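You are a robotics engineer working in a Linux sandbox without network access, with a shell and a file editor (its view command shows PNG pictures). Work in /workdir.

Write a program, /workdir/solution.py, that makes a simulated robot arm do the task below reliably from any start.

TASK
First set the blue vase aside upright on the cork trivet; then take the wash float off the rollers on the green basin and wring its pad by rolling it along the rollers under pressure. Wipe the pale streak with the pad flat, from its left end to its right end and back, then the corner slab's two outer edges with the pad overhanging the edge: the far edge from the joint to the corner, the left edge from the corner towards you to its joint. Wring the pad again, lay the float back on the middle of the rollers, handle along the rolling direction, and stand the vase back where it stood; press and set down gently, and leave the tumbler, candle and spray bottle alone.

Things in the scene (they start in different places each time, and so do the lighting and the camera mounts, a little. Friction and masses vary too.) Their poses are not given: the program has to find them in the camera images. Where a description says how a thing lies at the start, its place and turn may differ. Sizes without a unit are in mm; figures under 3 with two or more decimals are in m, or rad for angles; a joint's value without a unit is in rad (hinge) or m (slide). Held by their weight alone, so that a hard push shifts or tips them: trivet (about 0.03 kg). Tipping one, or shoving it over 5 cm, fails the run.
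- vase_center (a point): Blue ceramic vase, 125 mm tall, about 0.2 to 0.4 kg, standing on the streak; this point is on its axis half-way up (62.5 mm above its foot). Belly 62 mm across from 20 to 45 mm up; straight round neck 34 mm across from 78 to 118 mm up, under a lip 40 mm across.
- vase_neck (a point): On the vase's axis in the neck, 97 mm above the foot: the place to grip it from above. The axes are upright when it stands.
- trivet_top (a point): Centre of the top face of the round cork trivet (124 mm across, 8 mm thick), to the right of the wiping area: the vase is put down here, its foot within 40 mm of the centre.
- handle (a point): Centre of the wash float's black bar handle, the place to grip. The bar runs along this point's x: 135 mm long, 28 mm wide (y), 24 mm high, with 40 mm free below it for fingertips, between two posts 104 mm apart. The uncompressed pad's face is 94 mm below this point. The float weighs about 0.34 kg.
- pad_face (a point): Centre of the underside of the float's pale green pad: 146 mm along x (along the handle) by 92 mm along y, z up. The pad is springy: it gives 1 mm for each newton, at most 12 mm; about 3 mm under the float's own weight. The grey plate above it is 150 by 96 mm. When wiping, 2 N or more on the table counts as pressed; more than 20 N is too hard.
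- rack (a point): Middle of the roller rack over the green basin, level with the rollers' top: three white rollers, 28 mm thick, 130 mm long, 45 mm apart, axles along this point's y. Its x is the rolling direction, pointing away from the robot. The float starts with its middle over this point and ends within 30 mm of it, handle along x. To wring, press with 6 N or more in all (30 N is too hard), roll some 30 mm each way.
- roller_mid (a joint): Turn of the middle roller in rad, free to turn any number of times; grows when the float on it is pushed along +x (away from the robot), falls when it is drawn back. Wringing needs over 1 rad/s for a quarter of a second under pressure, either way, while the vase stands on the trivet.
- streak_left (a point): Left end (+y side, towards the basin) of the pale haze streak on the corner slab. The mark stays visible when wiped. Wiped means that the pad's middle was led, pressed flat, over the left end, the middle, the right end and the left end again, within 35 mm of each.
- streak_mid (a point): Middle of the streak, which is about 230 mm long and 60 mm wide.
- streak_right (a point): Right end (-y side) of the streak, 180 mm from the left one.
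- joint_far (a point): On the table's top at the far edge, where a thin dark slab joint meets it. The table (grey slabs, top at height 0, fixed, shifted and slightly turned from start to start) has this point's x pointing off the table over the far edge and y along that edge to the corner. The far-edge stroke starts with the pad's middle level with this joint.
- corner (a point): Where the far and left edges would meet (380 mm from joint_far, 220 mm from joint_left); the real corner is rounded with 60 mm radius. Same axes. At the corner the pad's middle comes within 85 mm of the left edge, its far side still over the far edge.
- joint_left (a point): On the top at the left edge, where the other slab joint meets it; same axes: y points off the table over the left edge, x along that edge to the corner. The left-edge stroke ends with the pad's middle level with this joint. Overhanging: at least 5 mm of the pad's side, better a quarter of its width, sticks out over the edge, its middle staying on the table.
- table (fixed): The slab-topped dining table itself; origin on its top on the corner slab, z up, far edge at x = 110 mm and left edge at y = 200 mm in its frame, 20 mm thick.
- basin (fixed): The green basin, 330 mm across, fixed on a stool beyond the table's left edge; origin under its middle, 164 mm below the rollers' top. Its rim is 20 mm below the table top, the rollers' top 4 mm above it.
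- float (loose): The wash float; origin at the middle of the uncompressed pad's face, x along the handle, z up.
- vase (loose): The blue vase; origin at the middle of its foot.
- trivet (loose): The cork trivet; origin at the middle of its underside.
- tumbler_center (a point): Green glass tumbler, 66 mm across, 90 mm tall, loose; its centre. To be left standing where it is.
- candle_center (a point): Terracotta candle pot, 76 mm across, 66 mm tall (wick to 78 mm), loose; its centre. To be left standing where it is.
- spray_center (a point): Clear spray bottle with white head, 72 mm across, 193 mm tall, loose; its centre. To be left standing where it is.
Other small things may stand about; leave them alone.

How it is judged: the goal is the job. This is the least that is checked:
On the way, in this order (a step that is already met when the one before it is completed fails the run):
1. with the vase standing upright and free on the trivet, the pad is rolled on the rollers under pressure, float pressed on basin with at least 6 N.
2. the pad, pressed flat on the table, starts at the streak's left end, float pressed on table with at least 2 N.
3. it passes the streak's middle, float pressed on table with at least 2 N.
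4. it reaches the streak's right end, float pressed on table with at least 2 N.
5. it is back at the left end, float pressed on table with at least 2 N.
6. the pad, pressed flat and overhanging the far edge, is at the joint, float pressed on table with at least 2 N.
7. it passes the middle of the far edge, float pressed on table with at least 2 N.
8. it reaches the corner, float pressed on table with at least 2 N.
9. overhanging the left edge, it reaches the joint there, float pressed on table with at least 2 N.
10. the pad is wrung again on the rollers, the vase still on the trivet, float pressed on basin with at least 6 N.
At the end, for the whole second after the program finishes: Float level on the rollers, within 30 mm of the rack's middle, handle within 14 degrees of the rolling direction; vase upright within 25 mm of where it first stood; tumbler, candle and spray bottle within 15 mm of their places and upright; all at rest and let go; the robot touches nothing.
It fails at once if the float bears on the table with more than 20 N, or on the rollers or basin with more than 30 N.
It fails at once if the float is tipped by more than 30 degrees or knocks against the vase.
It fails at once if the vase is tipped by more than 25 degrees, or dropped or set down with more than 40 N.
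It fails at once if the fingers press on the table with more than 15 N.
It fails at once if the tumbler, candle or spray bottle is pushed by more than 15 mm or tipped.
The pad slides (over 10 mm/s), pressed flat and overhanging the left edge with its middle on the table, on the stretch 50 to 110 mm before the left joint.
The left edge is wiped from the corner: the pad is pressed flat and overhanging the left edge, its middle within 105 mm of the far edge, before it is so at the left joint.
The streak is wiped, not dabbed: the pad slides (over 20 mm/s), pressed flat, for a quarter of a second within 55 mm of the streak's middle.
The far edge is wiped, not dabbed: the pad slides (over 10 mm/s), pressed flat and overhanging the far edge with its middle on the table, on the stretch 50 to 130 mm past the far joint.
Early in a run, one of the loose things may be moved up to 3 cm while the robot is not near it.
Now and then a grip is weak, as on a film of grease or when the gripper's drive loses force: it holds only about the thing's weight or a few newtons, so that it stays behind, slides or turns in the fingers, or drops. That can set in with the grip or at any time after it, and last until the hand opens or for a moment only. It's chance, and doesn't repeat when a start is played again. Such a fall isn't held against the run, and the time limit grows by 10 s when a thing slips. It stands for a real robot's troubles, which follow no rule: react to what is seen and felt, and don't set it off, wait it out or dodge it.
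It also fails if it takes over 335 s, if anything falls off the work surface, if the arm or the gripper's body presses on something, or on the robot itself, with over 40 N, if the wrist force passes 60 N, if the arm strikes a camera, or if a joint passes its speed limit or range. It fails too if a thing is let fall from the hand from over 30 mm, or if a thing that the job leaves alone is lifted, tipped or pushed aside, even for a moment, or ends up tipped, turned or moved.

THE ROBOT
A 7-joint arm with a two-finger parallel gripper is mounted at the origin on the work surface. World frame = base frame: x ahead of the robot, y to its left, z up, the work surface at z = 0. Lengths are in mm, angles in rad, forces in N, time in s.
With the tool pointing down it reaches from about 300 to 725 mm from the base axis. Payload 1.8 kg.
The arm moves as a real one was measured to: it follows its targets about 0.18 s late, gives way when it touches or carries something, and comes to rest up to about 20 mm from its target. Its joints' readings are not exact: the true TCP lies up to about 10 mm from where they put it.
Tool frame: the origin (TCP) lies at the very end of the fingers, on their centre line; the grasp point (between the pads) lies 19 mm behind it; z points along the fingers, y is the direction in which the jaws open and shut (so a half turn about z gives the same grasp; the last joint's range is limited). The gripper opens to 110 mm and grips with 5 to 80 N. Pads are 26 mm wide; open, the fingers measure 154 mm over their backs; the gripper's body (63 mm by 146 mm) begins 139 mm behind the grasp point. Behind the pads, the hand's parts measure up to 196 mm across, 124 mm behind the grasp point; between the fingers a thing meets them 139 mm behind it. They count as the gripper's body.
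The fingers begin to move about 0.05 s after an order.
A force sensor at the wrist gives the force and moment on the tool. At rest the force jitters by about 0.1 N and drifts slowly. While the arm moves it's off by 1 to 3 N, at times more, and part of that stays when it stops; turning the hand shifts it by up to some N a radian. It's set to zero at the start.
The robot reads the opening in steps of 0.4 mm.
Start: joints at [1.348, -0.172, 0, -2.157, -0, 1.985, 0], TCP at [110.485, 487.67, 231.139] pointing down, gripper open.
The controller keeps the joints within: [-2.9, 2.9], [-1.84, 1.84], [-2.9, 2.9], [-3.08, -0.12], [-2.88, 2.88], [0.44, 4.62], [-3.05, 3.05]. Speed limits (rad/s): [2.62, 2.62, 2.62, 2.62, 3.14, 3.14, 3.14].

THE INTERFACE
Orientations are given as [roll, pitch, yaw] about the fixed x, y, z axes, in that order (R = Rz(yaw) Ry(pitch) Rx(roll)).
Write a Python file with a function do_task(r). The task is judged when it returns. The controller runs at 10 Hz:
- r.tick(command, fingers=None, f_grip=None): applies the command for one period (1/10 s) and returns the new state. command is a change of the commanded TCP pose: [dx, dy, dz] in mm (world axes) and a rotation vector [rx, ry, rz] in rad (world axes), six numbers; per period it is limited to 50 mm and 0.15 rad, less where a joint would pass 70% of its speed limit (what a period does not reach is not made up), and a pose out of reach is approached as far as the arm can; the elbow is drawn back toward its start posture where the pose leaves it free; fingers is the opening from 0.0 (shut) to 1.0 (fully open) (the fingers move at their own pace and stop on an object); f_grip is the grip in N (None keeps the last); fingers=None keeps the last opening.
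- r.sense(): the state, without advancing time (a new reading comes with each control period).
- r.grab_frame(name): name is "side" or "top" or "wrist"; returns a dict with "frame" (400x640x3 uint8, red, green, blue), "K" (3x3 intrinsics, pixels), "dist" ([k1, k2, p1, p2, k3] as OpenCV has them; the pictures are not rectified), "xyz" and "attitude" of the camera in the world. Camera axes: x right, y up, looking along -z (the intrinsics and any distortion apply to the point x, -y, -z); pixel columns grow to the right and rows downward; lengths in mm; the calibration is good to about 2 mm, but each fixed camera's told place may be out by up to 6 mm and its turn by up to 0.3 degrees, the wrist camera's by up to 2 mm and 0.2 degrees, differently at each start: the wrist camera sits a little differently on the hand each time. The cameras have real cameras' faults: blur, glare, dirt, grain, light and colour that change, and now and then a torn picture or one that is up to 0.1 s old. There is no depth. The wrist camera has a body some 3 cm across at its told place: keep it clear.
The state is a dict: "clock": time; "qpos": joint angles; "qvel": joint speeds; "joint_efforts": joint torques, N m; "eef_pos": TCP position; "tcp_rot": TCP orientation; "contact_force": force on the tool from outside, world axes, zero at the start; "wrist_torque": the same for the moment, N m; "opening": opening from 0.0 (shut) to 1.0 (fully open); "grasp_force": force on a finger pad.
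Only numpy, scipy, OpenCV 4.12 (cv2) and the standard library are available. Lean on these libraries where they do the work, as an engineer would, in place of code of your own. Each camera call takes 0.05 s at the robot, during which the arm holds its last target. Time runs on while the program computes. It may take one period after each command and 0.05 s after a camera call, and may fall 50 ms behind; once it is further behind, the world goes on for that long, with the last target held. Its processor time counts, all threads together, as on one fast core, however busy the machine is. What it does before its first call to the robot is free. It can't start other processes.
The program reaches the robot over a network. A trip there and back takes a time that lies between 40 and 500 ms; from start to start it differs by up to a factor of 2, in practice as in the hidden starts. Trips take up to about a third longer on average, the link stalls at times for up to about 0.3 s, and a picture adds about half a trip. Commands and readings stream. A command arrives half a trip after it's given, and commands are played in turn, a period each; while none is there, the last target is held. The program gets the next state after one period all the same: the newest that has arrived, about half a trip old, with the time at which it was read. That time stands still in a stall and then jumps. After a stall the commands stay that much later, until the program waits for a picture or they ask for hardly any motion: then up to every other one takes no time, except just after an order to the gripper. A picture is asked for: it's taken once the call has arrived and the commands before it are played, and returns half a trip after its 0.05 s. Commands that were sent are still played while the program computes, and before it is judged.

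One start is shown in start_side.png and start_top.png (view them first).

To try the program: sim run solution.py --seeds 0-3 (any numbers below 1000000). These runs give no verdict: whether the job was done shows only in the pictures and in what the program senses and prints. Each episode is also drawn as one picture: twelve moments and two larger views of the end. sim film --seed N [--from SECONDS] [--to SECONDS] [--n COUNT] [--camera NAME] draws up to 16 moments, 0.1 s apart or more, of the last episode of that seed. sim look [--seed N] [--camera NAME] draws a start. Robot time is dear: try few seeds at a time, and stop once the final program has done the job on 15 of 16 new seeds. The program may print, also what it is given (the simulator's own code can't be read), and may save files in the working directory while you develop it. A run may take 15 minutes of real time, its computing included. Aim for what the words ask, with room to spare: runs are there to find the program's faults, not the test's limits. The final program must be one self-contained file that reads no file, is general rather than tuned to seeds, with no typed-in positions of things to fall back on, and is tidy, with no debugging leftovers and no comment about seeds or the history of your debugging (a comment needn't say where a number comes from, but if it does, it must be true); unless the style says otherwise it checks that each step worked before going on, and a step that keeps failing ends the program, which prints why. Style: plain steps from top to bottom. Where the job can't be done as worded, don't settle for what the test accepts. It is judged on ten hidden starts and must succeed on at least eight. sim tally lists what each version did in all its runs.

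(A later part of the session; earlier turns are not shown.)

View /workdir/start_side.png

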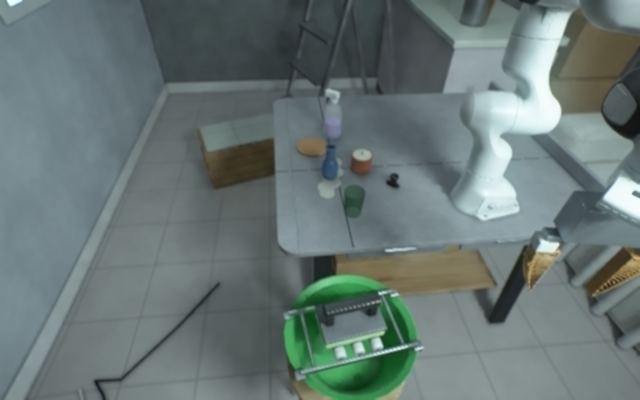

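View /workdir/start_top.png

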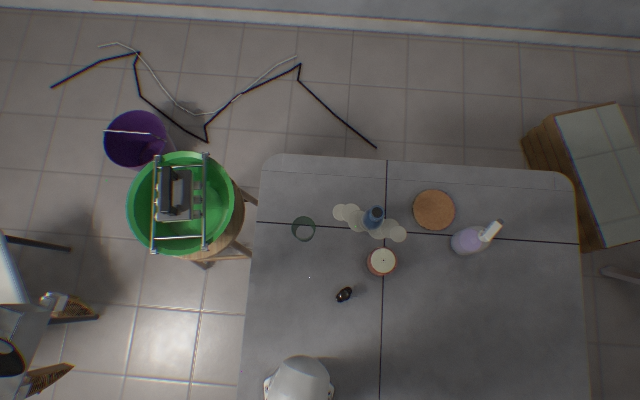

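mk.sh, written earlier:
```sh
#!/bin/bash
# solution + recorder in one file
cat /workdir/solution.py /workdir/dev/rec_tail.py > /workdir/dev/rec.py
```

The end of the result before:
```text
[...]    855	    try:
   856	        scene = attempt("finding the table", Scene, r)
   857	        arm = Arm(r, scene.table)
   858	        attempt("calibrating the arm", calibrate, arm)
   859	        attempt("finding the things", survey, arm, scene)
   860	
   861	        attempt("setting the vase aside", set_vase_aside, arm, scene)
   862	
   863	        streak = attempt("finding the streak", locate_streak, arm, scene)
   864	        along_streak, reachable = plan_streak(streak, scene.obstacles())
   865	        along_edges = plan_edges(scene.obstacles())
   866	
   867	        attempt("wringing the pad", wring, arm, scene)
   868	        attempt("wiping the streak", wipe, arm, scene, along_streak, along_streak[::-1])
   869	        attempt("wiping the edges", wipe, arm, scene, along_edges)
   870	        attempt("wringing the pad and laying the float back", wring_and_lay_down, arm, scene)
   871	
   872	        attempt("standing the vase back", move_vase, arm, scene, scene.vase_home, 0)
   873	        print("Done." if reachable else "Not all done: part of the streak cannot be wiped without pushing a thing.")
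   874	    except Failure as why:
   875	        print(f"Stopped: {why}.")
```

```bash
cd /workdir && cat solution.py
```

```bash
cd /workdir && cat dev/mk.sh; cat dev/judge.py; sim tally
```

```text
"""Set the vase aside, wring the float, wipe the streak and the two edges, and put everything back.

All positions are in the table's frame, in mm and rad. A flat pose is (x, y, yaw); the hand always
points down, so its pose is (x, y, z, yaw).
"""
from collections import deque
from copy import copy

import cv2
import numpy as np
from scipy import ndimage
from scipy.optimize import least_squares
from scipy.spatial.transform import Rotation

cv2.setNumThreads(1)

# The table's outer edges and slab joints.
FAR_EDGE, LEFT_EDGE, CORNER_RADIUS = 110.0, 200.0, 60.0
JOINT_X, JOINT_Y = FAR_EDGE - 220.0, LEFT_EDGE - 380.0
TRIVET_TOP, ROLLER_TOP = 8.0, 4.0

# Round things: outline as (height, radius), radius of a top in another colour, and the mix of
# log red, green and blue that brings the body out against the grey table.
ROUND = {
    "vase": ([(0, 22), (20, 31), (45, 31), (78, 17), (118, 17), (119, 20), (125, 20)], 14.5, (-1, .3, .7)),
    "trivet": ([(0, 62), (8, 62)], 0, (.8, .2, -1)),
    "tumbler": ([(0, 27), (90, 33)], 0, (-.7, 1, -.3)),
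    "candle": ([(0, 35), (66, 38)], 34, (1, -.7, -.3)),
    "spray": ([(0, 30), (60, 30)], 0, (.3, -1, .7)),
}
RADIUS = {"vase": 31, "trivet": 62, "tumbler": 32, "candle": 38, "spray": 50}
HEIGHT = {"vase": 135, "trivet": 8, "tumbler": 90, "candle": 70, "spray": 193}

# What is carried, seen from above: half length, half width and rounding radius.
FLOAT_BODY = (75, 48, 0)
VASE_BODY = (0, 25, 31)  # with the fingers at its sides

HOVER = 230.0  # the fingertips clear everything at this height
NECK_GRIP, HANDLE_GRIP = 80.0, 75.0  # fingertips above the vase's foot and the pad's face
OPENING = 64.0  # room for the vase's lip and the handle, and little more
CARRY = 20.0  # loads travel this low, so that they stay upright if they slip
FLOAT_WEIGHT, WIPE_FORCE, WRING_FORCE = 3.3, 8.5, 12.0  # N; the pad gives 1 mm for each
TRIES = 4


class Failure(Exception):
    """The job cannot go on."""


class Trouble(Exception):
    """A step went wrong and can be tried again."""


# ---------------------------------------------------------------- geometry

def over(value):
    return np.maximum(value, 0)


def rot2(angle):
    c, s = np.cos(angle), np.sin(angle)
    return np.array([[c, -s], [s, c]])


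def place(frame, local):
    """Points or flat poses given in a flat frame, expressed in that frame's parent."""
    out = np.array(local, float)
    out[..., :2] = out[..., :2] @ rot2(frame[2]).T + frame[:2]
    out[..., 2:] += frame[2]
    return out


def inverse(frame):
    return np.r_[-np.asarray(frame[:2]) @ rot2(frame[2]), -frame[2]]


def rigid(shift, turn):
    """4x4 transform from a shift and a rotation vector."""
    out = np.eye(4)
    out[:3, :3], out[:3, 3] = cv2.Rodrigues(np.array(turn, float))[0], shift
    return out


def at_height(poses, z):
    return np.insert(np.array(poses, float), 2, z, axis=-1)


def hand_frame(joints):
    """The tool frame in the base frame, from the arm's modified Denavit-Hartenberg links."""
    links = [(0, 333, 0), (0, 0, -1), (0, 316, 1), (82.5, 0, 1), (-82.5, 384, -1), (0, 0, 1), (88, 348.3, 1)]
    out = np.eye(4)
    for (a, d, sa), c, s in zip(links, np.cos(joints), np.sin(joints)):
        ca = 1 - abs(sa)
        out = out @ [[c, -s, 0, a], [s * ca, c * ca, -sa, -sa * d], [s * sa, c * sa, ca, ca * d], [0, 0, 0, 1]]
    return out


# ---------------------------------------------------------------- vision

class Picture:
    """A calibrated picture, kept as log colours so that light and tint become mere offsets."""

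    def __init__(self, r, camera, count=1):
        shots = [r.grab_frame(camera) for _ in range(count)]
        self.camera, self.K, self.dist = camera, shots[-1]["K"], shots[-1]["dist"]
        self.log = np.log(np.median([shot["frame"] for shot in shots], axis=0).astype(np.float32) + 10)
        turn = Rotation.from_euler("xyz", shots[-1]["attitude"]) * Rotation.from_euler("x", np.pi)
        self.told = self.pose = rigid(shots[-1]["xyz"], turn.as_rotvec())

    @property
    def eye(self):
        return self.pose[:3, 3]

    def rectify(self, frame, half, z, res):
        """The plane at height z around a flat frame; rows count along its x, columns along its y."""
        n = np.ceil(np.divide(half, res)).astype(int)
        grid = np.zeros((3, 3))
        grid[:2, :2] = res * rot2(frame[2])[:, ::-1]
        grid[:, 2] = np.r_[place(frame, -n * res), z] - self.eye
        to_grid = np.linalg.inv(self.pose[:3, :3].T @ grid)
        u, v = cv2.initUndistortRectifyMap(self.K, self.dist, to_grid, np.eye(3),
                                           (2 * n[1] + 1, 2 * n[0] + 1), cv2.CV_32FC1)
        return cv2.remap(self.log, u, v, cv2.INTER_LINEAR, borderMode=cv2.BORDER_REPLICATE)

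    def points(self, z):
        """Where each pixel's ray meets the plane at height z."""
        rows, columns = self.log.shape[:2]
        pixels = np.float32(np.mgrid[:columns, :rows].T).reshape(-1, 1, 2)
        rays = np.c_[cv2.undistortPoints(pixels, self.K, self.dist)[:, 0], np.ones(len(pixels))] @ self.pose[:3, :3].T
        return (self.eye[:2] + rays[:, :2] * (z - self.eye[2]) / rays[:, 2:]).reshape(rows, columns, 2)

    def shows(self, ray):
        """Whether a ray (x, y, 1) lies inside the picture and clear of the open fingers."""
        inside = abs(ray[0]) < 0.76 and abs(ray[1]) < 0.45
        return inside and (self.camera != "wrist" or ray[1] < 0 or abs(ray[0]) < 0.19)


def peak(values):
    """Where the maximum lies, to a fraction of a sample."""
    i = int(np.argmax(values))
    if not 0 < i < len(values) - 1:
        return float(i)
    a, b, c = values[i - 1:i + 2]
    return i + 0.5 * (a - c) / min(a - 2 * b + c, -1e-9)


def soft(depth):
    """1 inside a shape and 0 outside it, from the depth inside its outline."""
    return np.clip(0.5 + depth / 2, 0, 1)


def fan(limit, step):
    return np.radians(np.arange(-limit, limit + step / 2, step))


def match(picture, guess, reach, z, res, feature, shape, size, contrast, turns=(0.0,)):
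    """The flat pose near guess where shape(x, y) best fits feature(plane), and a score up to 1."""
    n = np.ceil(np.divide(size, res)).astype(int)
    x, y = res * np.mgrid[-n[0]:n[0] + 1, -n[1]:n[1] + 1]
    template = cv2.GaussianBlur(shape(x, y).astype(np.float32), (0, 0), 0.8)
    poses, scores = [], []
    for turn in turns:
        frame = np.add(guess, [0, 0, turn])
        plane = feature(picture.rectify(frame, np.add(size, reach), z, res)).astype(np.float32)
        gain = cv2.matchTemplate(plane, template, cv2.TM_CCOEFF) / (template.var() * template.size)
        score = cv2.matchTemplate(plane, template, cv2.TM_CCOEFF_NORMED) * np.clip(gain / contrast, 0, 1)
        i, j = np.unravel_index(score.argmax(), score.shape)
        shift = np.array([peak(score[:, j]), peak(score[i])]) - (np.array(score.shape) - 1) / 2
        poses.append(place(frame, [*(res * shift), 0]))
        scores.append(score[i, j])
    pose = poses[int(np.argmax(scores))]
    pose[2] = guess[2] + np.interp(peak(scores), range(len(turns)), turns)
    return pose, max(scores)


def tint(weights, low, high):
    """Feature: a mix of the log colours, relative to the background."""
    def feature(plane):
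        mix = plane @ np.float32(weights)
        return np.clip(mix - np.median(mix[::4, ::4]), low, high)
    return feature


def find_joint_cross(picture):
    """The table's frame, roughly, from the cross of its two dark joints."""
    def dark_lines(plane):
        grey = cv2.GaussianBlur(plane.mean(axis=2), (0, 0), 0.7)
        return np.minimum(cv2.morphologyEx(grey, cv2.MORPH_BLACKHAT, np.ones((5, 5))), 0.4)

    def cross(x, y):
        return soft(2.5 - np.minimum(abs(x), abs(y)))

    below_camera = [picture.eye[0] + 200, picture.eye[1], 0]
    pose, score = match(picture, below_camera, (200, 350), 0, 3.0, dark_lines, cross, (200, 250), 0.1, fan(12, 1))
    return place(pose, [-JOINT_X, -JOINT_Y, 0]), score


def line_marks(picture, width):
    """Points seen on the joints and edges, as rows of (camera ray, axis, the line's level on that axis)."""
    lines = [(0, JOINT_X, range(-420, 190, 20), True), (1, JOINT_Y, range(-260, 100, 20), True)]
    if width < 20:  # a wide search would mistake things on the floor for the edges
        lines += [(0, FAR_EDGE, range(-420, 130, 20), False), (1, LEFT_EDGE, range(-260, 40, 20), False)]
    half = (280, 440)
    plane = picture.rectify(np.zeros(3), half, 0, 1.0).mean(axis=2)
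    marks = []
    for axis, level, stations, is_joint in lines:
        middle = int(level) + half[axis]
        strip = np.moveaxis(plane, axis, 0)[middle - width - 8:middle + width + 9]
        strip = ndimage.gaussian_filter1d(ndimage.uniform_filter1d(strip, 19, axis=1), 1.8, 0, order=1 + is_joint)
        response = strip[8:-8] / 0.016 if is_joint else abs(strip[8:-8]) / 0.008
        for station in stations:
            profile = response[:, station + half[1 - axis]]
            point = np.insert([float(station), 0], axis, level - width + peak(profile))
            ray = (point - picture.eye) @ picture.pose[:3, :3]
            if profile.max() > 1 and picture.shows(ray / ray[2]):
                marks.append((*ray, axis, level))
    return np.reshape(marks, (-1, 5))


def fit_to_table(pictures, camera_pose, spread):
    """The errors, of known spread, for which camera_pose(picture, errors) lays the pictures onto the table."""
    def misfit(scaled):
        out = [scaled]
        for picture, seen in zip(pictures, marks):
            pose = camera_pose(picture, scaled * spread)
            rays = seen[:, :3] @ pose[:3, :3].T
            points = pose[:2, 3] - rays[:, :2] * pose[2, 3] / rays[:, 2:]
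            out.append(points[range(len(seen)), seen[:, 3].astype(int)] - seen[:, 4])
        return np.concatenate(out)

    scaled = np.zeros(len(spread))
    for width in (35, 12, 5):
        for picture in pictures:
            picture.pose = camera_pose(picture, scaled * spread)
        marks = [line_marks(picture, width) for picture in pictures]
        fit = least_squares(misfit, scaled, loss="cauchy", f_scale=max(width / 6, 1.5), ftol=1e-4, max_nfev=25)
        scaled = fit.x
    agree = abs(fit.fun[len(spread):]) < 2
    if agree.sum() < 22 * len(pictures) or agree.mean() < 0.6:
        raise Trouble("the table's joints and edges do not fit the pictures")
    return scaled * spread


def find_round(picture, name, guess, reach, foot=0.0):
    """Where an upright round thing stands, by its silhouette as this camera would see it, and a score."""
    outline, cap, weights = ROUND[name]
    heights, radii = np.transpose(outline)
    levels = np.linspace(0, heights[-1], 16)
    z = foot + heights[-1] / 2
    scales = (picture.eye[2] - z) / (picture.eye[2] - foot - levels)
    rings = np.interp(levels, heights, radii) * scales

    def shape(x, y):
        away = np.hypot(x - lean[:, :1, None], y - lean[:, 1:, None])
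        body = soft((rings[:, None, None] - away).max(axis=0))
        if name == "tumbler":  # clear where one looks through both its mouth and its bottom
            return body - soft(np.minimum(rings[0] - away[0], rings[-1] - away[-1]) - 2)
        return body - soft(cap * scales[-1] - away[-1]) if cap else body

    spot = np.array(guess[:2], float)
    for span, res in ((reach, 3.0), (15, 1.5), (6, 1.0)):
        lean = np.outer(scales - 1, spot - picture.eye[:2])
        size = abs(lean).max(axis=0) + rings.max() + 10
        pose, score = match(picture, [*spot, 0], span, z, res, tint(weights, -0.05, 0.5), shape, size, 0.08)
        spot = pose[:2]
    return spot, score


def bare_table(picture, things):
    """Each pixel's point on the table, and whether it shows the table's top rather than a known solid thing."""
    points = picture.points(0)
    x, y = points[..., 0], points[..., 1]
    bare = (-330 < x) & (x < FAR_EDGE - 3) & (-560 < y) & (y < LEFT_EDGE - 3)
    bare &= np.hypot(over(x - FAR_EDGE + CORNER_RADIUS), over(y - LEFT_EDGE + CORNER_RADIUS)) < CORNER_RADIUS - 3
    for name, spot in things.items():
        for z in np.linspace(0, HEIGHT[name], 5):
            scale = picture.eye[2] / (picture.eye[2] - z)
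            cx, cy = picture.eye[:2] + (spot - picture.eye[:2]) * scale
            bare &= (x - cx) ** 2 + (y - cy) ** 2 > ((RADIUS[name] + 5) * scale) ** 2
    return points, bare


def find_clutter(picture, things):
    """Any other things on the table, by being very dark or strongly coloured, as rows of (x, y, radius)."""
    points, bare = bare_table(picture, things)
    unlike = cv2.GaussianBlur(picture.log, (0, 0), 1.0) - np.median(picture.log[bare], axis=0)
    odd = bare & ((unlike.mean(axis=2) < -0.8) | (np.ptp(unlike, axis=2) > 0.45))
    labels, count = ndimage.label(ndimage.binary_opening(odd, np.ones((4, 4))))
    circles = [cv2.minEnclosingCircle(np.float32(points[labels == i + 1])) for i in range(count)]
    return np.reshape([[*centre, radius + 5] for centre, radius in circles], (-1, 3))


def find_streak(picture, near, things):
    """The flat pose of the streak's middle, y towards its left end, and a score."""
    def pale(plane):
        grey = plane.mean(axis=2)
        return np.clip(grey - cv2.medianBlur(np.uint8(grey * 45), 61) / np.float32(45), 0, 0.25)

    def bar(x, y):
        return soft(30 - np.hypot(x, over(abs(y) - 86)))

    points, bare = bare_table(picture, {name: spot for name, spot in things.items() if name != "tumbler"})
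    picture = copy(picture)
    table = np.median(picture.log[bare & (np.linalg.norm(points - near, axis=2) < 150)], axis=0)
    picture.log = np.where(bare[..., None], picture.log, table)
    return match(picture, [*near, 0], (33, 99), 0, 3.0, pale, bar, (45, 130), 0.06, fan(45, 3))


def find_rack(picture, guess, reach):
    """The flat pose of the rack, by its rails and cross-bars over the green basin, and a score."""
    def not_green(plane):
        green = np.clip(plane @ np.float32((-.5, 1, -.5)), 0, 0.4)
        return cv2.morphologyEx(green, cv2.MORPH_BLACKHAT, np.ones((11, 11)))

    def bars(x, y):
        return np.maximum(soft(4 - abs(abs(y) - 75)), soft(4 - abs(abs(x) - 111)) * (abs(y) < 75))

    return match(picture, guess, reach, ROLLER_TOP - 14, 1.5, not_green, bars, (122, 86), 0.1, fan(30, 1.5))


def find_basin(picture):
    """The flat pose of the rack, searching all the space left of the table for the basin, and a score."""
    def disc(x, y):
        return soft(163 - np.hypot(x, y))

    green = tint((-.5, 1, -.5), 0, 0.3)
    middle, _ = match(picture, [0, LEFT_EDGE + 250, 0], (300, 200), -20, 4.0, green, disc, (190, 190), 0.1)
    return find_rack(picture, middle, 20)


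def find_handle(picture, guess, reach, face, turns=(0.0,), front_only=False):
    """The flat pose of the float whose pad's face is at this height, by its black handle's outline, and a score."""
    def edges(image):
        return np.clip(cv2.GaussianBlur(image, (0, 0), 0.8) - cv2.GaussianBlur(image, (0, 0), 2.5), -0.1, 0.1)
< truncated lines 335-517 >
...  for moment in progress * due[-1] / progress[-1]:
            self.tick([np.interp(moment, due, column) for column in path.T])

    def settle(self, tolerance):
        """Wait until the hand is all but still, within the tolerance of its goal."""
        poses = [self.pose]
        for _ in range(45):
            self.tick(self.goal)
            poses.append(self.pose)
            miss = abs((self.goal - self.pose) * self.weights).max()
            if len(poses) > 2 and miss < tolerance and abs((poses[-1] - poses[-3]) * self.weights).max() < 1.2:
                return
        if miss > tolerance + 8:
            raise Trouble(f"the hand stays {miss:.0f} mm from its goal")

    def to_height(self, z, speed):
        self.follow([np.r_[self.goal[:2], z, self.goal[3]]], speed)

    def hover(self, pose, tolerance=12.0):
        """Rise above everything, open the fingers wide, and go to a flat pose."""
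        if self.goal[2] < HOVER - 10:
            self.to_height(HOVER, 150)
        self.tick(self.goal, fingers=1.0)
        self.follow([at_height(pose, HOVER)], 280)
        self.settle(tolerance)

    def set_fingers(self, gap, grip=None):
        """Open or close the fingers and wait for them to stop."""
        self.tick(self.goal, fingers=gap / 110, f_grip=grip)
        gaps = [self.gap]
        while len(gaps) < 30 and (len(gaps) < 4 or np.ptp(gaps[-3:]) > 0.5 or abs(gaps[-1] - gaps[0]) < 3):
            self.tick(self.goal)
            gaps.append(self.gap)

    def tare(self):
        self.zero = np.mean(self.forces, axis=0)
        self.force = np.zeros(3)

    def grasp(self, pose, z, width, grip):
        """Come down from above with the fingertips to height z, and close on a part of this width."""
        self.tick(self.goal, fingers=OPENING / 110)
        self.follow([at_height(pose, z + 65)], 120)
        self.settle(7)
        self.to_height(z, 70)
        self.settle(3)
        self.tare()
        self.set_fingers(0, grip)
        if abs(self.gap - width) > 7:
            raise Trouble(f"the fingers closed to {self.gap:.0f} mm on a part {width} mm wide")
        self.held = self.gap, grip

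    def lift(self, z):
        """Lift what was just grasped, and feel that its weight comes along."""
        self.to_height(z + 3, 50)
        self.settle(7)
        if self.force[2] > -0.9:
            raise Trouble("the load stayed behind")
        self.tare()

    def press(self, force, lowest):
        """Bear down until the surface pushes back with this force and keep it so; whether it did."""
        self.push = force
        for _ in range(80):
            if self.force[2] > 0.75 * force or self.pose[2] < lowest:
                break
            self.tick(self.goal)
        return self.force[2] > 0.75 * force

    def let_up(self):
        """Stop pressing, and take the strain out of the arm so that it does not spring when set free."""
        self.push = self.watch = None
        goal = np.r_[self.goal[:2], max(self.goal[2], self.pose[2] - 4), self.goal[3]]
        self.trail.extend([goal] * 10)
        self.tick(goal, ease=3 * np.clip(self.force[:2], -3, 3))

    def release(self):
        """Let go, and rise clear."""
        self.held = None
        self.let_up()
        if self.gap < OPENING - 5:
            self.set_fingers(OPENING)
        self.to_height(HOVER, 130)

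    def abandon(self, spot, force, lowest):
        """After trouble: stop watching the grip, go to a spot, lower whatever is still held, and let go."""
        self.held = None
        try:
            self.let_up()
            if 15 < self.gap < 50:
                self.follow([np.r_[spot, self.goal[2:]]], 60)
                self.press(force, lowest)
        finally:
            self.release()


# ---------------------------------------------------------------- the steps

def attempt(what, step, *arguments):
    """Do a step, trying again when it goes wrong."""
    for _ in range(TRIES):
        try:
            return step(*arguments)
        except Trouble as trouble:
            print(f"Trouble while {what}: {trouble}.")
    raise Failure(f"{what} went wrong {TRIES} times")


class Scene:
    """What is known about the things, starting with the table and the rack as the top camera sees them."""

    def __init__(self, r):
        picture = Picture(r, "top", 3)
        cross = sure(find_joint_cross(picture), 0.3, "the table's joints")

        def camera_pose(picture, errors):
            x, y, yaw = inverse(cross + errors[:3])
            return rigid([x, y, errors[3]], [0, 0, yaw]) @ picture.told

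        errors = fit_to_table([picture], camera_pose, np.array([5, 5, 0.02, 4]))
        self.table = cross + errors[:3]
        self.top_pose = picture.pose = camera_pose(picture, errors)
        self.rack = self.float = sure(find_basin(picture), 0.35, "the rack")
        self.things, self.clutter, self.top_picture = {}, None, None
        self.vase_home = None
        self.handle_in_hand = self.pad_below_hand = None

    def obstacles(self, *but):
        """Rows of (x, y, radius). The flat trivet needs less of a margin than what can be tipped."""
        radii = {**RADIUS, "trivet": RADIUS["trivet"] - 4}
        known = [[*spot, radii[name]] for name, spot in self.things.items() if name not in but]
        return np.vstack([known, self.clutter])

    def vase_foot(self, spot):
        return TRIVET_TOP if np.hypot(*(spot - self.things["trivet"])) < 62 else 0.0


def calibrate(arm):
    """Find the errors of the joint readings from three wrist pictures of the table's lines."""
    pictures = []
    for view in ([JOINT_X + 70, JOINT_Y - 60, -0.3], [0, JOINT_Y + 100, -np.pi / 2], [-10, LEFT_EDGE - 130, 0]):
        arm.hover(view, 25)
        pictures.append(arm.look())
    arm.errors = fit_to_table(pictures, arm.camera_pose, arm.SPREAD)


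def survey(arm, scene):
    """From over the basin, find the rack with the wrist camera and the table's things with the top camera."""
    arm.hover(place(scene.rack, [-45, 0, 0]))
    scene.rack = sure(find_rack(arm.look(), scene.rack, 25), 0.4, "the rack")
    picture = scene.top_picture = Picture(arm.r, "top", 3)
    picture.pose = scene.top_pose
    for name in ROUND:
        guess, reach = (scene.things[name], 45) if name in scene.things else ([-170, -220], (310, 420))
        scene.things[name] = sure(find_round(picture, name, guess, reach), 0.33, f"the {name}")
    scene.clutter = find_clutter(picture, scene.things)


def see_vase(arm, scene, yaw):
    """Find the vase from straight above."""
    guess = scene.things["vase"]
    arm.hover([*guess, yaw])
    found = find_round(arm.look(), "vase", guess, 75, scene.vase_foot(guess))
    scene.things["vase"] = sure(found, 0.55, "the vase standing upright")
    return scene.things["vase"]


def move_vase(arm, scene, target, leeway):
    """Carry the vase by its neck to the target, or up to the leeway from it where there is more room."""
    obstacles = scene.obstacles("vase", "trivet", "spray")
    obstacles = np.vstack([obstacles, [*scene.things["spray"], 72]])  # its head is level with the fingers' wide roots
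    path = plan_route([*scene.things["vase"], 0], [*target, 0], VASE_BODY, obstacles, leeway)
    start, end = see_vase(arm, scene, path[0, 2]), path[-1, :2]
    path[:, :2] += np.linspace(start - path[0, :2], 0, len(path))
    if scene.vase_home is None:
        scene.vase_home = start

    try:
        arm.grasp(path[0], scene.vase_foot(start) + NECK_GRIP, 34, 30)
        arm.lift(CARRY + NECK_GRIP)
        arm.follow(at_height(path, CARRY + NECK_GRIP + 3), 65)
        arm.settle(4)
        arm.tare()
        if not arm.press(5, scene.vase_foot(end) + NECK_GRIP - 12):
            raise Trouble("the vase met no support")
        arm.release()
    except Trouble:
        spot = arm.pose[:2]
        out = spot - scene.things["trivet"]
        if 34 < np.hypot(*out) < 90 and arm.force[2] < 1.2:  # still borne, over the trivet's rim
            spot = scene.things["trivet"] + out / np.hypot(*out) * (30 if np.hypot(*out) < 62 else 95)
        scene.things["vase"] = spot
        arm.abandon(spot, 2.2, scene.vase_foot(spot) + NECK_GRIP - 6)
        raise

    scene.things["vase"] = end
    miss = np.hypot(*(see_vase(arm, scene, path[-1, 2]) - end))
    if miss > 12:
        raise Trouble(f"the vase stands {miss:.0f} mm from where it should")


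def set_vase_aside(arm, scene):
    things = scene.things
    move_vase(arm, scene, things["trivet"], 16)
    things["trivet"] = sure(find_round(arm.look(), "trivet", things["trivet"], 45), 0.3, "the trivet")
    if np.hypot(*(things["vase"] - things["trivet"])) > 30:
        raise Trouble("the vase is not on the middle of the trivet")


def locate_streak(arm, scene):
    """Find the streak with both cameras, since glare can hide it from either."""
    arm.hover([scene.vase_home[0] - 70, scene.vase_home[1], 0])
    close_up = arm.look()
    survey(arm, scene)
    found = [find_streak(picture, scene.vase_home, scene.things) for picture in (close_up, scene.top_picture)]
    return sure(max(found, key=lambda streak: streak[1]), 0.45, "the streak")


def surface_under(spot):
    return ROLLER_TOP if spot[1] > LEFT_EDGE + 50 else 0.0


def see_float(arm, scene):
    """Find the float, lying free, from above."""
    guess = scene.float
    arm.hover(place(guess, [-45, 0, 0]))
    found = find_handle(arm.look(), guess, 70, surface_under(guess) - FLOAT_WEIGHT, fan(45, 3))
    scene.float = sure(found, 0.3, "the float's handle")
    return scene.float


def handle_in_hand(arm):
    """How far forward the handle lies in the hand, or None if it is gone or looks smaller for having sunk."""
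    picture = arm.look()
    picture.pose = np.diag([1, -1, -1, 1]) @ picture.mount @ rigid(arm.errors[7:10], arm.errors[10:13])
    (pose, score), (_, score_if_sunk) = [
        find_handle(picture, np.zeros(3), (18, 4), -HANDLE_GRIP - sunk, front_only=True) for sunk in (4, 24)]
    return pose[0] if score > max(0.3, score_if_sunk / 1.06) else None


def check_handle(arm, expected, tolerance):
    """The handle must lie in the hand as expected; a bad picture gets a second chance."""
    for _ in range(2):
        shift = handle_in_hand(arm)
        if shift is not None and abs(shift - expected) < tolerance:
            return shift
    raise Trouble("the float does not lie right in the fingers")


def take_float(arm, scene):
    pose = see_float(arm, scene)
    arm.grasp(pose, surface_under(pose) - FLOAT_WEIGHT + HANDLE_GRIP, 28, 60)
    scene.handle_in_hand = check_handle(arm, 0, 14)
    scene.pad_below_hand = arm.pose[2] - surface_under(pose) + FLOAT_WEIGHT
    arm.lift(CARRY + HANDLE_GRIP)


def carry_float(arm, scene, pose):
    """Carry the float low to a flat pose, stopping to make sure whenever its weight seems to be gone."""
    def watch_weight():
        if arm.force[2] > FLOAT_WEIGHT / 2:
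            arm.watch = None
            arm.settle(12)
            check_handle(arm, scene.handle_in_hand, 7)
            arm.tare()
            arm.watch = watch_weight

    if np.hypot(*(arm.goal[:2] - pose[:2])) > 20:
        check_handle(arm, scene.handle_in_hand, 7)
    path = plan_route(arm.goal[[0, 1, 3]], pose, FLOAT_BODY, scene.obstacles())
    arm.watch = watch_weight
    arm.follow(at_height(path, CARRY + HANDLE_GRIP), pace(path, scene.obstacles(), 110))
    arm.settle(6)
    arm.watch = None


def rub(arm, scene, legs, force, tolerance, then_lay_down=False):
    """Press the pad down where the first leg starts and lead it along the legs, taking the float if need be."""
    surface = surface_under(legs[0][0])

    def watch_height():
        slid = surface + scene.pad_below_hand - np.clip(arm.force[2], 0, 12) - arm.pose[2]
        if not -6 < slid < 9:
            raise Trouble(f"the float has slid or turned in the fingers, by {slid:.0f} mm")

    try:
        if not arm.held:
            take_float(arm, scene)
        carry_float(arm, scene, legs[0][0])
        arm.tare()
        if not arm.press(force, surface + HANDLE_GRIP - 20):
            raise Trouble("the pad cannot be pressed down")
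        arm.watch = watch_height
        arm.settle(tolerance)
        for leg in legs:
            speeds = pace(leg, scene.obstacles(), 50)
            middle = slice(len(leg) // 2, len(leg) // 2 + 2)
            speeds[middle] = np.maximum(speeds[middle], 34)  # however tight, a wipe and not a dab
            arm.follow(at_height(leg, 0), speeds)
            arm.settle(tolerance)
        check_handle(arm, scene.handle_in_hand, 7)
        if then_lay_down:
            scene.float = arm.pose[[0, 1, 3]]
            arm.release()
        else:
            arm.let_up()
            arm.to_height(CARRY + HANDLE_GRIP, 50)
            arm.settle(10)
    except Trouble:
        if arm.goal[2] < HOVER - 10:
            spot = firm_ground(arm.pose[:2], scene) if 15 < arm.gap < 50 else arm.pose[:2]
            scene.float = np.r_[spot, arm.pose[3]]
            arm.abandon(spot, FLOAT_WEIGHT, surface_under(spot) + HANDLE_GRIP - 15)
        raise


def firm_ground(spot, scene):
    """The nearest spot where the float can lie: on the table's top or on the rollers."""
    on_table = np.minimum(spot, [FAR_EDGE - 28, LEFT_EDGE - 28])
    return min(on_table, scene.rack[:2], key=lambda other: np.hypot(*(other - spot)))


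def wring(arm, scene, then_lay_down=False):
    legs = [place(scene.rack, [[a, 0, 0], [b, 0, 0]]) for a, b in ((0, 32), (32, -32), (-32, 0))]
    rub(arm, scene, legs, WRING_FORCE, 7, then_lay_down)


def wipe(arm, scene, *legs):
    rub(arm, scene, legs, WIPE_FORCE, 2.5)


def wring_and_lay_down(arm, scene):
    wring(arm, scene, then_lay_down=True)
    x, y, turn = place(inverse(scene.rack), see_float(arm, scene))
    if np.hypot(x, y) > 16 or abs(turn) > 0.12:
        raise Trouble(f"the float lies {np.hypot(x, y):.0f} mm and {turn:.2f} rad off the rack's middle")


def do_task(r):
    try:
        scene = attempt("finding the table", Scene, r)
        arm = Arm(r, scene.table)
        attempt("calibrating the arm", calibrate, arm)
        attempt("finding the things", survey, arm, scene)

        attempt("setting the vase aside", set_vase_aside, arm, scene)

        streak = attempt("finding the streak", locate_streak, arm, scene)
        along_streak, reachable = plan_streak(streak, scene.obstacles())
        along_edges = plan_edges(scene.obstacles())

        attempt("wringing the pad", wring, arm, scene)
        attempt("wiping the streak", wipe, arm, scene, along_streak, along_streak[::-1])
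        attempt("wiping the edges", wipe, arm, scene, along_edges)
        attempt("wringing the pad and laying the float back", wring_and_lay_down, arm, scene)

        attempt("standing the vase back", move_vase, arm, scene, scene.vase_home, 0)
        print("Done." if reachable else "Not all done: part of the streak cannot be wiped without pushing a thing.")
    except Failure as why:
        print(f"Stopped: {why}.")
```

```text
#!/bin/bash
# solution + recorder in one file
cat /workdir/solution.py /workdir/dev/rec_tail.py > /workdir/dev/rec.py
import sys,itertools; sys.path.insert(0,'/workdir/dev'); sys.path.insert(0,'/workdir')
from lib import pickle,save
from solution import *
np.set_printoptions(suppress=True,linewidth=220,precision=1)
class Fake:
    def __init__(s,f): s.f=f
    def grab_frame(s,n): return s.f
ims=[]
def px(q): q=np.atleast_2d(q); return np.int32(np.c_[(-q[:,1]+500)/1.6,(-q[:,0]+180)/1.6])
for name in sys.argv[1:]:
    L=pickle.load(open(f'/workdir/data/r_{name}.pkl','rb')); T=L['ticks']; C=L['calls']
    print('=====',name,'t',round(T[-1][0]['clock']))
    tops=[p for p in L['pics'] if p[0]=='top']
    if len(tops)<2: continue
    pose=tops[1][2]['pose']
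    def pic(f): p=Picture(Fake(f),'top'); p.pose=pose; return p
    first=Picture(Fake(None),'top') if 0 else pic(tops[1][1][0]); first.log=np.log(np.median([g['frame'] for g in tops[1][1]],0).astype(np.float32)+10); last=pic(L['end'][0])
    th={n:find_round(first,n,[-170,-220],(310,420)) for n in ROUND}; en={n:find_round(last,n,th[n][0],40) for n in ROUND}
    print(' at',{n:th[n][0].round().tolist() for n in ROUND}); print(' moved',{n:(round(float(np.hypot(*(en[n][0]-th[n][0]))),1) if en[n][1]>.45 else '?') for n in ROUND})
    sc={}
    for n,i,a,o in C:
        if n.startswith('find') and n!='find_clutter': sc.setdefault(n[5:]+''.join(x for x in a if isinstance(x,str)),[]).append(round(float(o[1]),2))
    hs=sc.pop('handle',[]); print(' min scores',{k:min(v) for k,v in sc.items()},'handle',min(hs or [0]))
    print(' in hand',[None if o is None else round(o) for n,i,a,o in C if n=='handle_in_hand'])
    st=[o for n,i,a,o in C if n=='find_streak']
    if not st: continue
    print(' streak',[(o[0]*[1,1,57.3]).round(1).tolist()+[round(float(o[1]),2)] for o in st],'clutter',[o.round().tolist() for n,i,a,o in C if n=='find_clutter'][-1])
    st=max(st[-2:],key=lambda o:o[1])[0]; ob=[a for n,i,a,o in C if n=='plan_streak'][0][1]
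    im=np.uint8(np.clip((np.exp(pic(tops[2][1][0]).rectify([-60,20,np.pi],(240,480),0,1.6))-10)*1.2,0,255)).copy()
    for key,g in itertools.groupby(T,lambda t:(t[5],t[6].split('/')[0])):
        g=list(g)
        if key[0] not in (WIPE_FORCE,WRING_FORCE): continue
        i0=next((i for i,t in enumerate(g) if t[4][2]>.75*key[0]),None)
        if i0 is None: continue
        g=g[i0:]; P=np.array([t[2] for t in g]); F=np.array([t[4][2] for t in g]); tt=np.array([t[0]['clock'] for t in g]); tilt=max(np.hypot(*t[3]) for t in g)*57.3
        s=surface_under(P[0])+75-np.clip(F,0,12)-P[:,2]
        o=f' {key[1][:8]} t={tt[0]:.0f} F {F.min():.1f}..{F.max():.1f} slid {s.min():.1f}..{s.max():.1f} tilt {tilt:.1f} gap {clearance(P[:,[0,1,3]],FLOAT_BODY,ob).min():.0f}'
        cv2.polylines(im,[px(P[:,:2])],False,(255,0,0),1)
        for p in P[[0,-1]]: cv2.polylines(im,[px(place(p[[0,1,3]],[[73,46],[73,-46],[-73,-46],[-73,46]]))],True,(255,255,0),1)
        if key[0]==WRING_FORCE:
            rk=[x[0] for n,i,a,x in C if n=='find_rack'][-1]; Q=place(inverse(rk),P[:,:2]); v=np.diff(Q[::3,0])/np.maximum(np.diff(tt[::3]),.05)
            o+=f' roll {Q[:,0].min():.0f}..{Q[:,0].max():.0f} v {v.min():.0f}..{v.max():.0f}'
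        elif P[0,1]>-150 or P[0,0]<60:
            d=[np.hypot(*(P[:,:2]-place(st,[0,y])).T) for y in(90,0,-90)]; k=d[2].argmin()
            side=P[:,1]+73*abs(np.sin(P[:,3]))+46*abs(np.cos(P[:,3]))-200
            o+=f' L {d[0][:k].min():.0f} M {d[1][:k].min():.0f} R {d[2].min():.0f} L {d[0][k:].min():.0f} | left: inset {200-P[:,1].max():.0f} overhang {side.max():.0f} from joint {P[side.argmax(),0]+110:.0f}'
        else:
            a=P[P[:,1]<135]; b=P[P[:,0]<45]
            o+=f' start {P[0,1]+180:.0f} far inset {110-a[:,0].max():.0f}..{110-a[:,0].min():.0f}'
            if len(b): o+=f' left inset {200-b[:,1].max():.0f}..{200-b[:,1].min():.0f} end {P[-1,0]+110:.0f}'
        print(o)
    air=np.array([t[2] for t in T if 'carry_float' in t[6]]); Fa=[t[4][2] for t in T if 'carry_float' in t[6]]
    if len(air): print(f' carry float: gap {clearance(air[:,[0,1,3]],FLOAT_BODY,ob).min():.0f} z {air[:,2].min()-75:.0f}..{air[:,2].max()-75:.0f} Fz max {max(Fa):.1f}',end='')
    V=np.array([t[2] for t in T if t[6]=='move_vase/follow']); o2=np.array([[*th[n][0],RADIUS[n]] for n in('tumbler','candle','spray')])
    print(f' | vase: gap {clearance(V[:,[0,1,3]],VASE_BODY,o2).min():.0f} z {V[:,2].min()-80:.0f}..{V[:,2].max()-80:.0f}',end=' ')
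    vs=[o[0] for n,i,a,o in C if n=='find_round' and a[0]=='vase' and np.all(a[2]==75)]; print('home err',round(np.hypot(*(vs[-1]-vs[0])),1),'on trivet',round(np.hypot(*(vs[1]-th['trivet'][0])),1),end=' ')
    h=[o[0] for n,i,a,o in C if n=='find_handle' and np.all(a[1]==70)]; print('float',place(inverse(rk),h[-1])*[1,1,57.3])
    cv2.putText(im,name,(3,14),0,.5,(255,0,0)); ims.append(im)
while len(ims)%3: ims.append(ims[0]*0)
save('/workdir/pics/j.png',np.vstack([np.hstack(ims[i:i+3]) for i in range(0,len(ims),3)]))
version 1, dev/probe0.py: 2 runs, on seeds 0-1; peak wrist force 0 N, highest fall 0 mm, largest shift of a thing to be left alone 0 mm
version 2, dev/probe1.py: 1 runs, on seeds 0; peak wrist force 1 N, highest fall 0 mm, largest shift of a thing to be left alone 0 mm
version 3, dev/probe2.py: 14 runs, on seeds 1-14; peak wrist force 2 N, highest fall 0 mm, largest shift of a thing to be left alone 0 mm
version 4, dev/rec.py: 1 runs, on seeds 1; peak wrist force 13 N, highest fall 0 mm, largest shift of a thing to be left alone 368 mm
version 5, dev/rec.py: 3 runs, on seeds 0,3,11; peak wrist force 13 N, highest fall 1 mm, largest shift of a thing to be left alone 3 mm
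version 6, dev/rec.py: 2 runs, on seeds 3,6; peak wrist force 11 N, highest fall 1 mm, largest shift of a thing to be left alone 3 mm
version 7, dev/fa.py: 1 runs, on seeds 2; peak wrist force 12 N, highest fall 11 mm, largest shift of a thing to be left alone 2 mm
version 8, dev/fb.py: 1 runs, on seeds 10; peak wrist force 12 N, highest fall 1 mm, largest shift of a thing to be left alone 2 mm
version 9, dev/rec.py: 4 runs, on seeds 20-23; peak wrist force 12 N, highest fall 1 mm, largest shift of a thing to be left alone 2 mm
version 10, dev/rec.py: 4 runs, on seeds 21,23-25; peak wrist force 13 N, highest fall 1 mm, largest shift of a thing to be left alone 3 mm
The program as it stands hasn't run.
```

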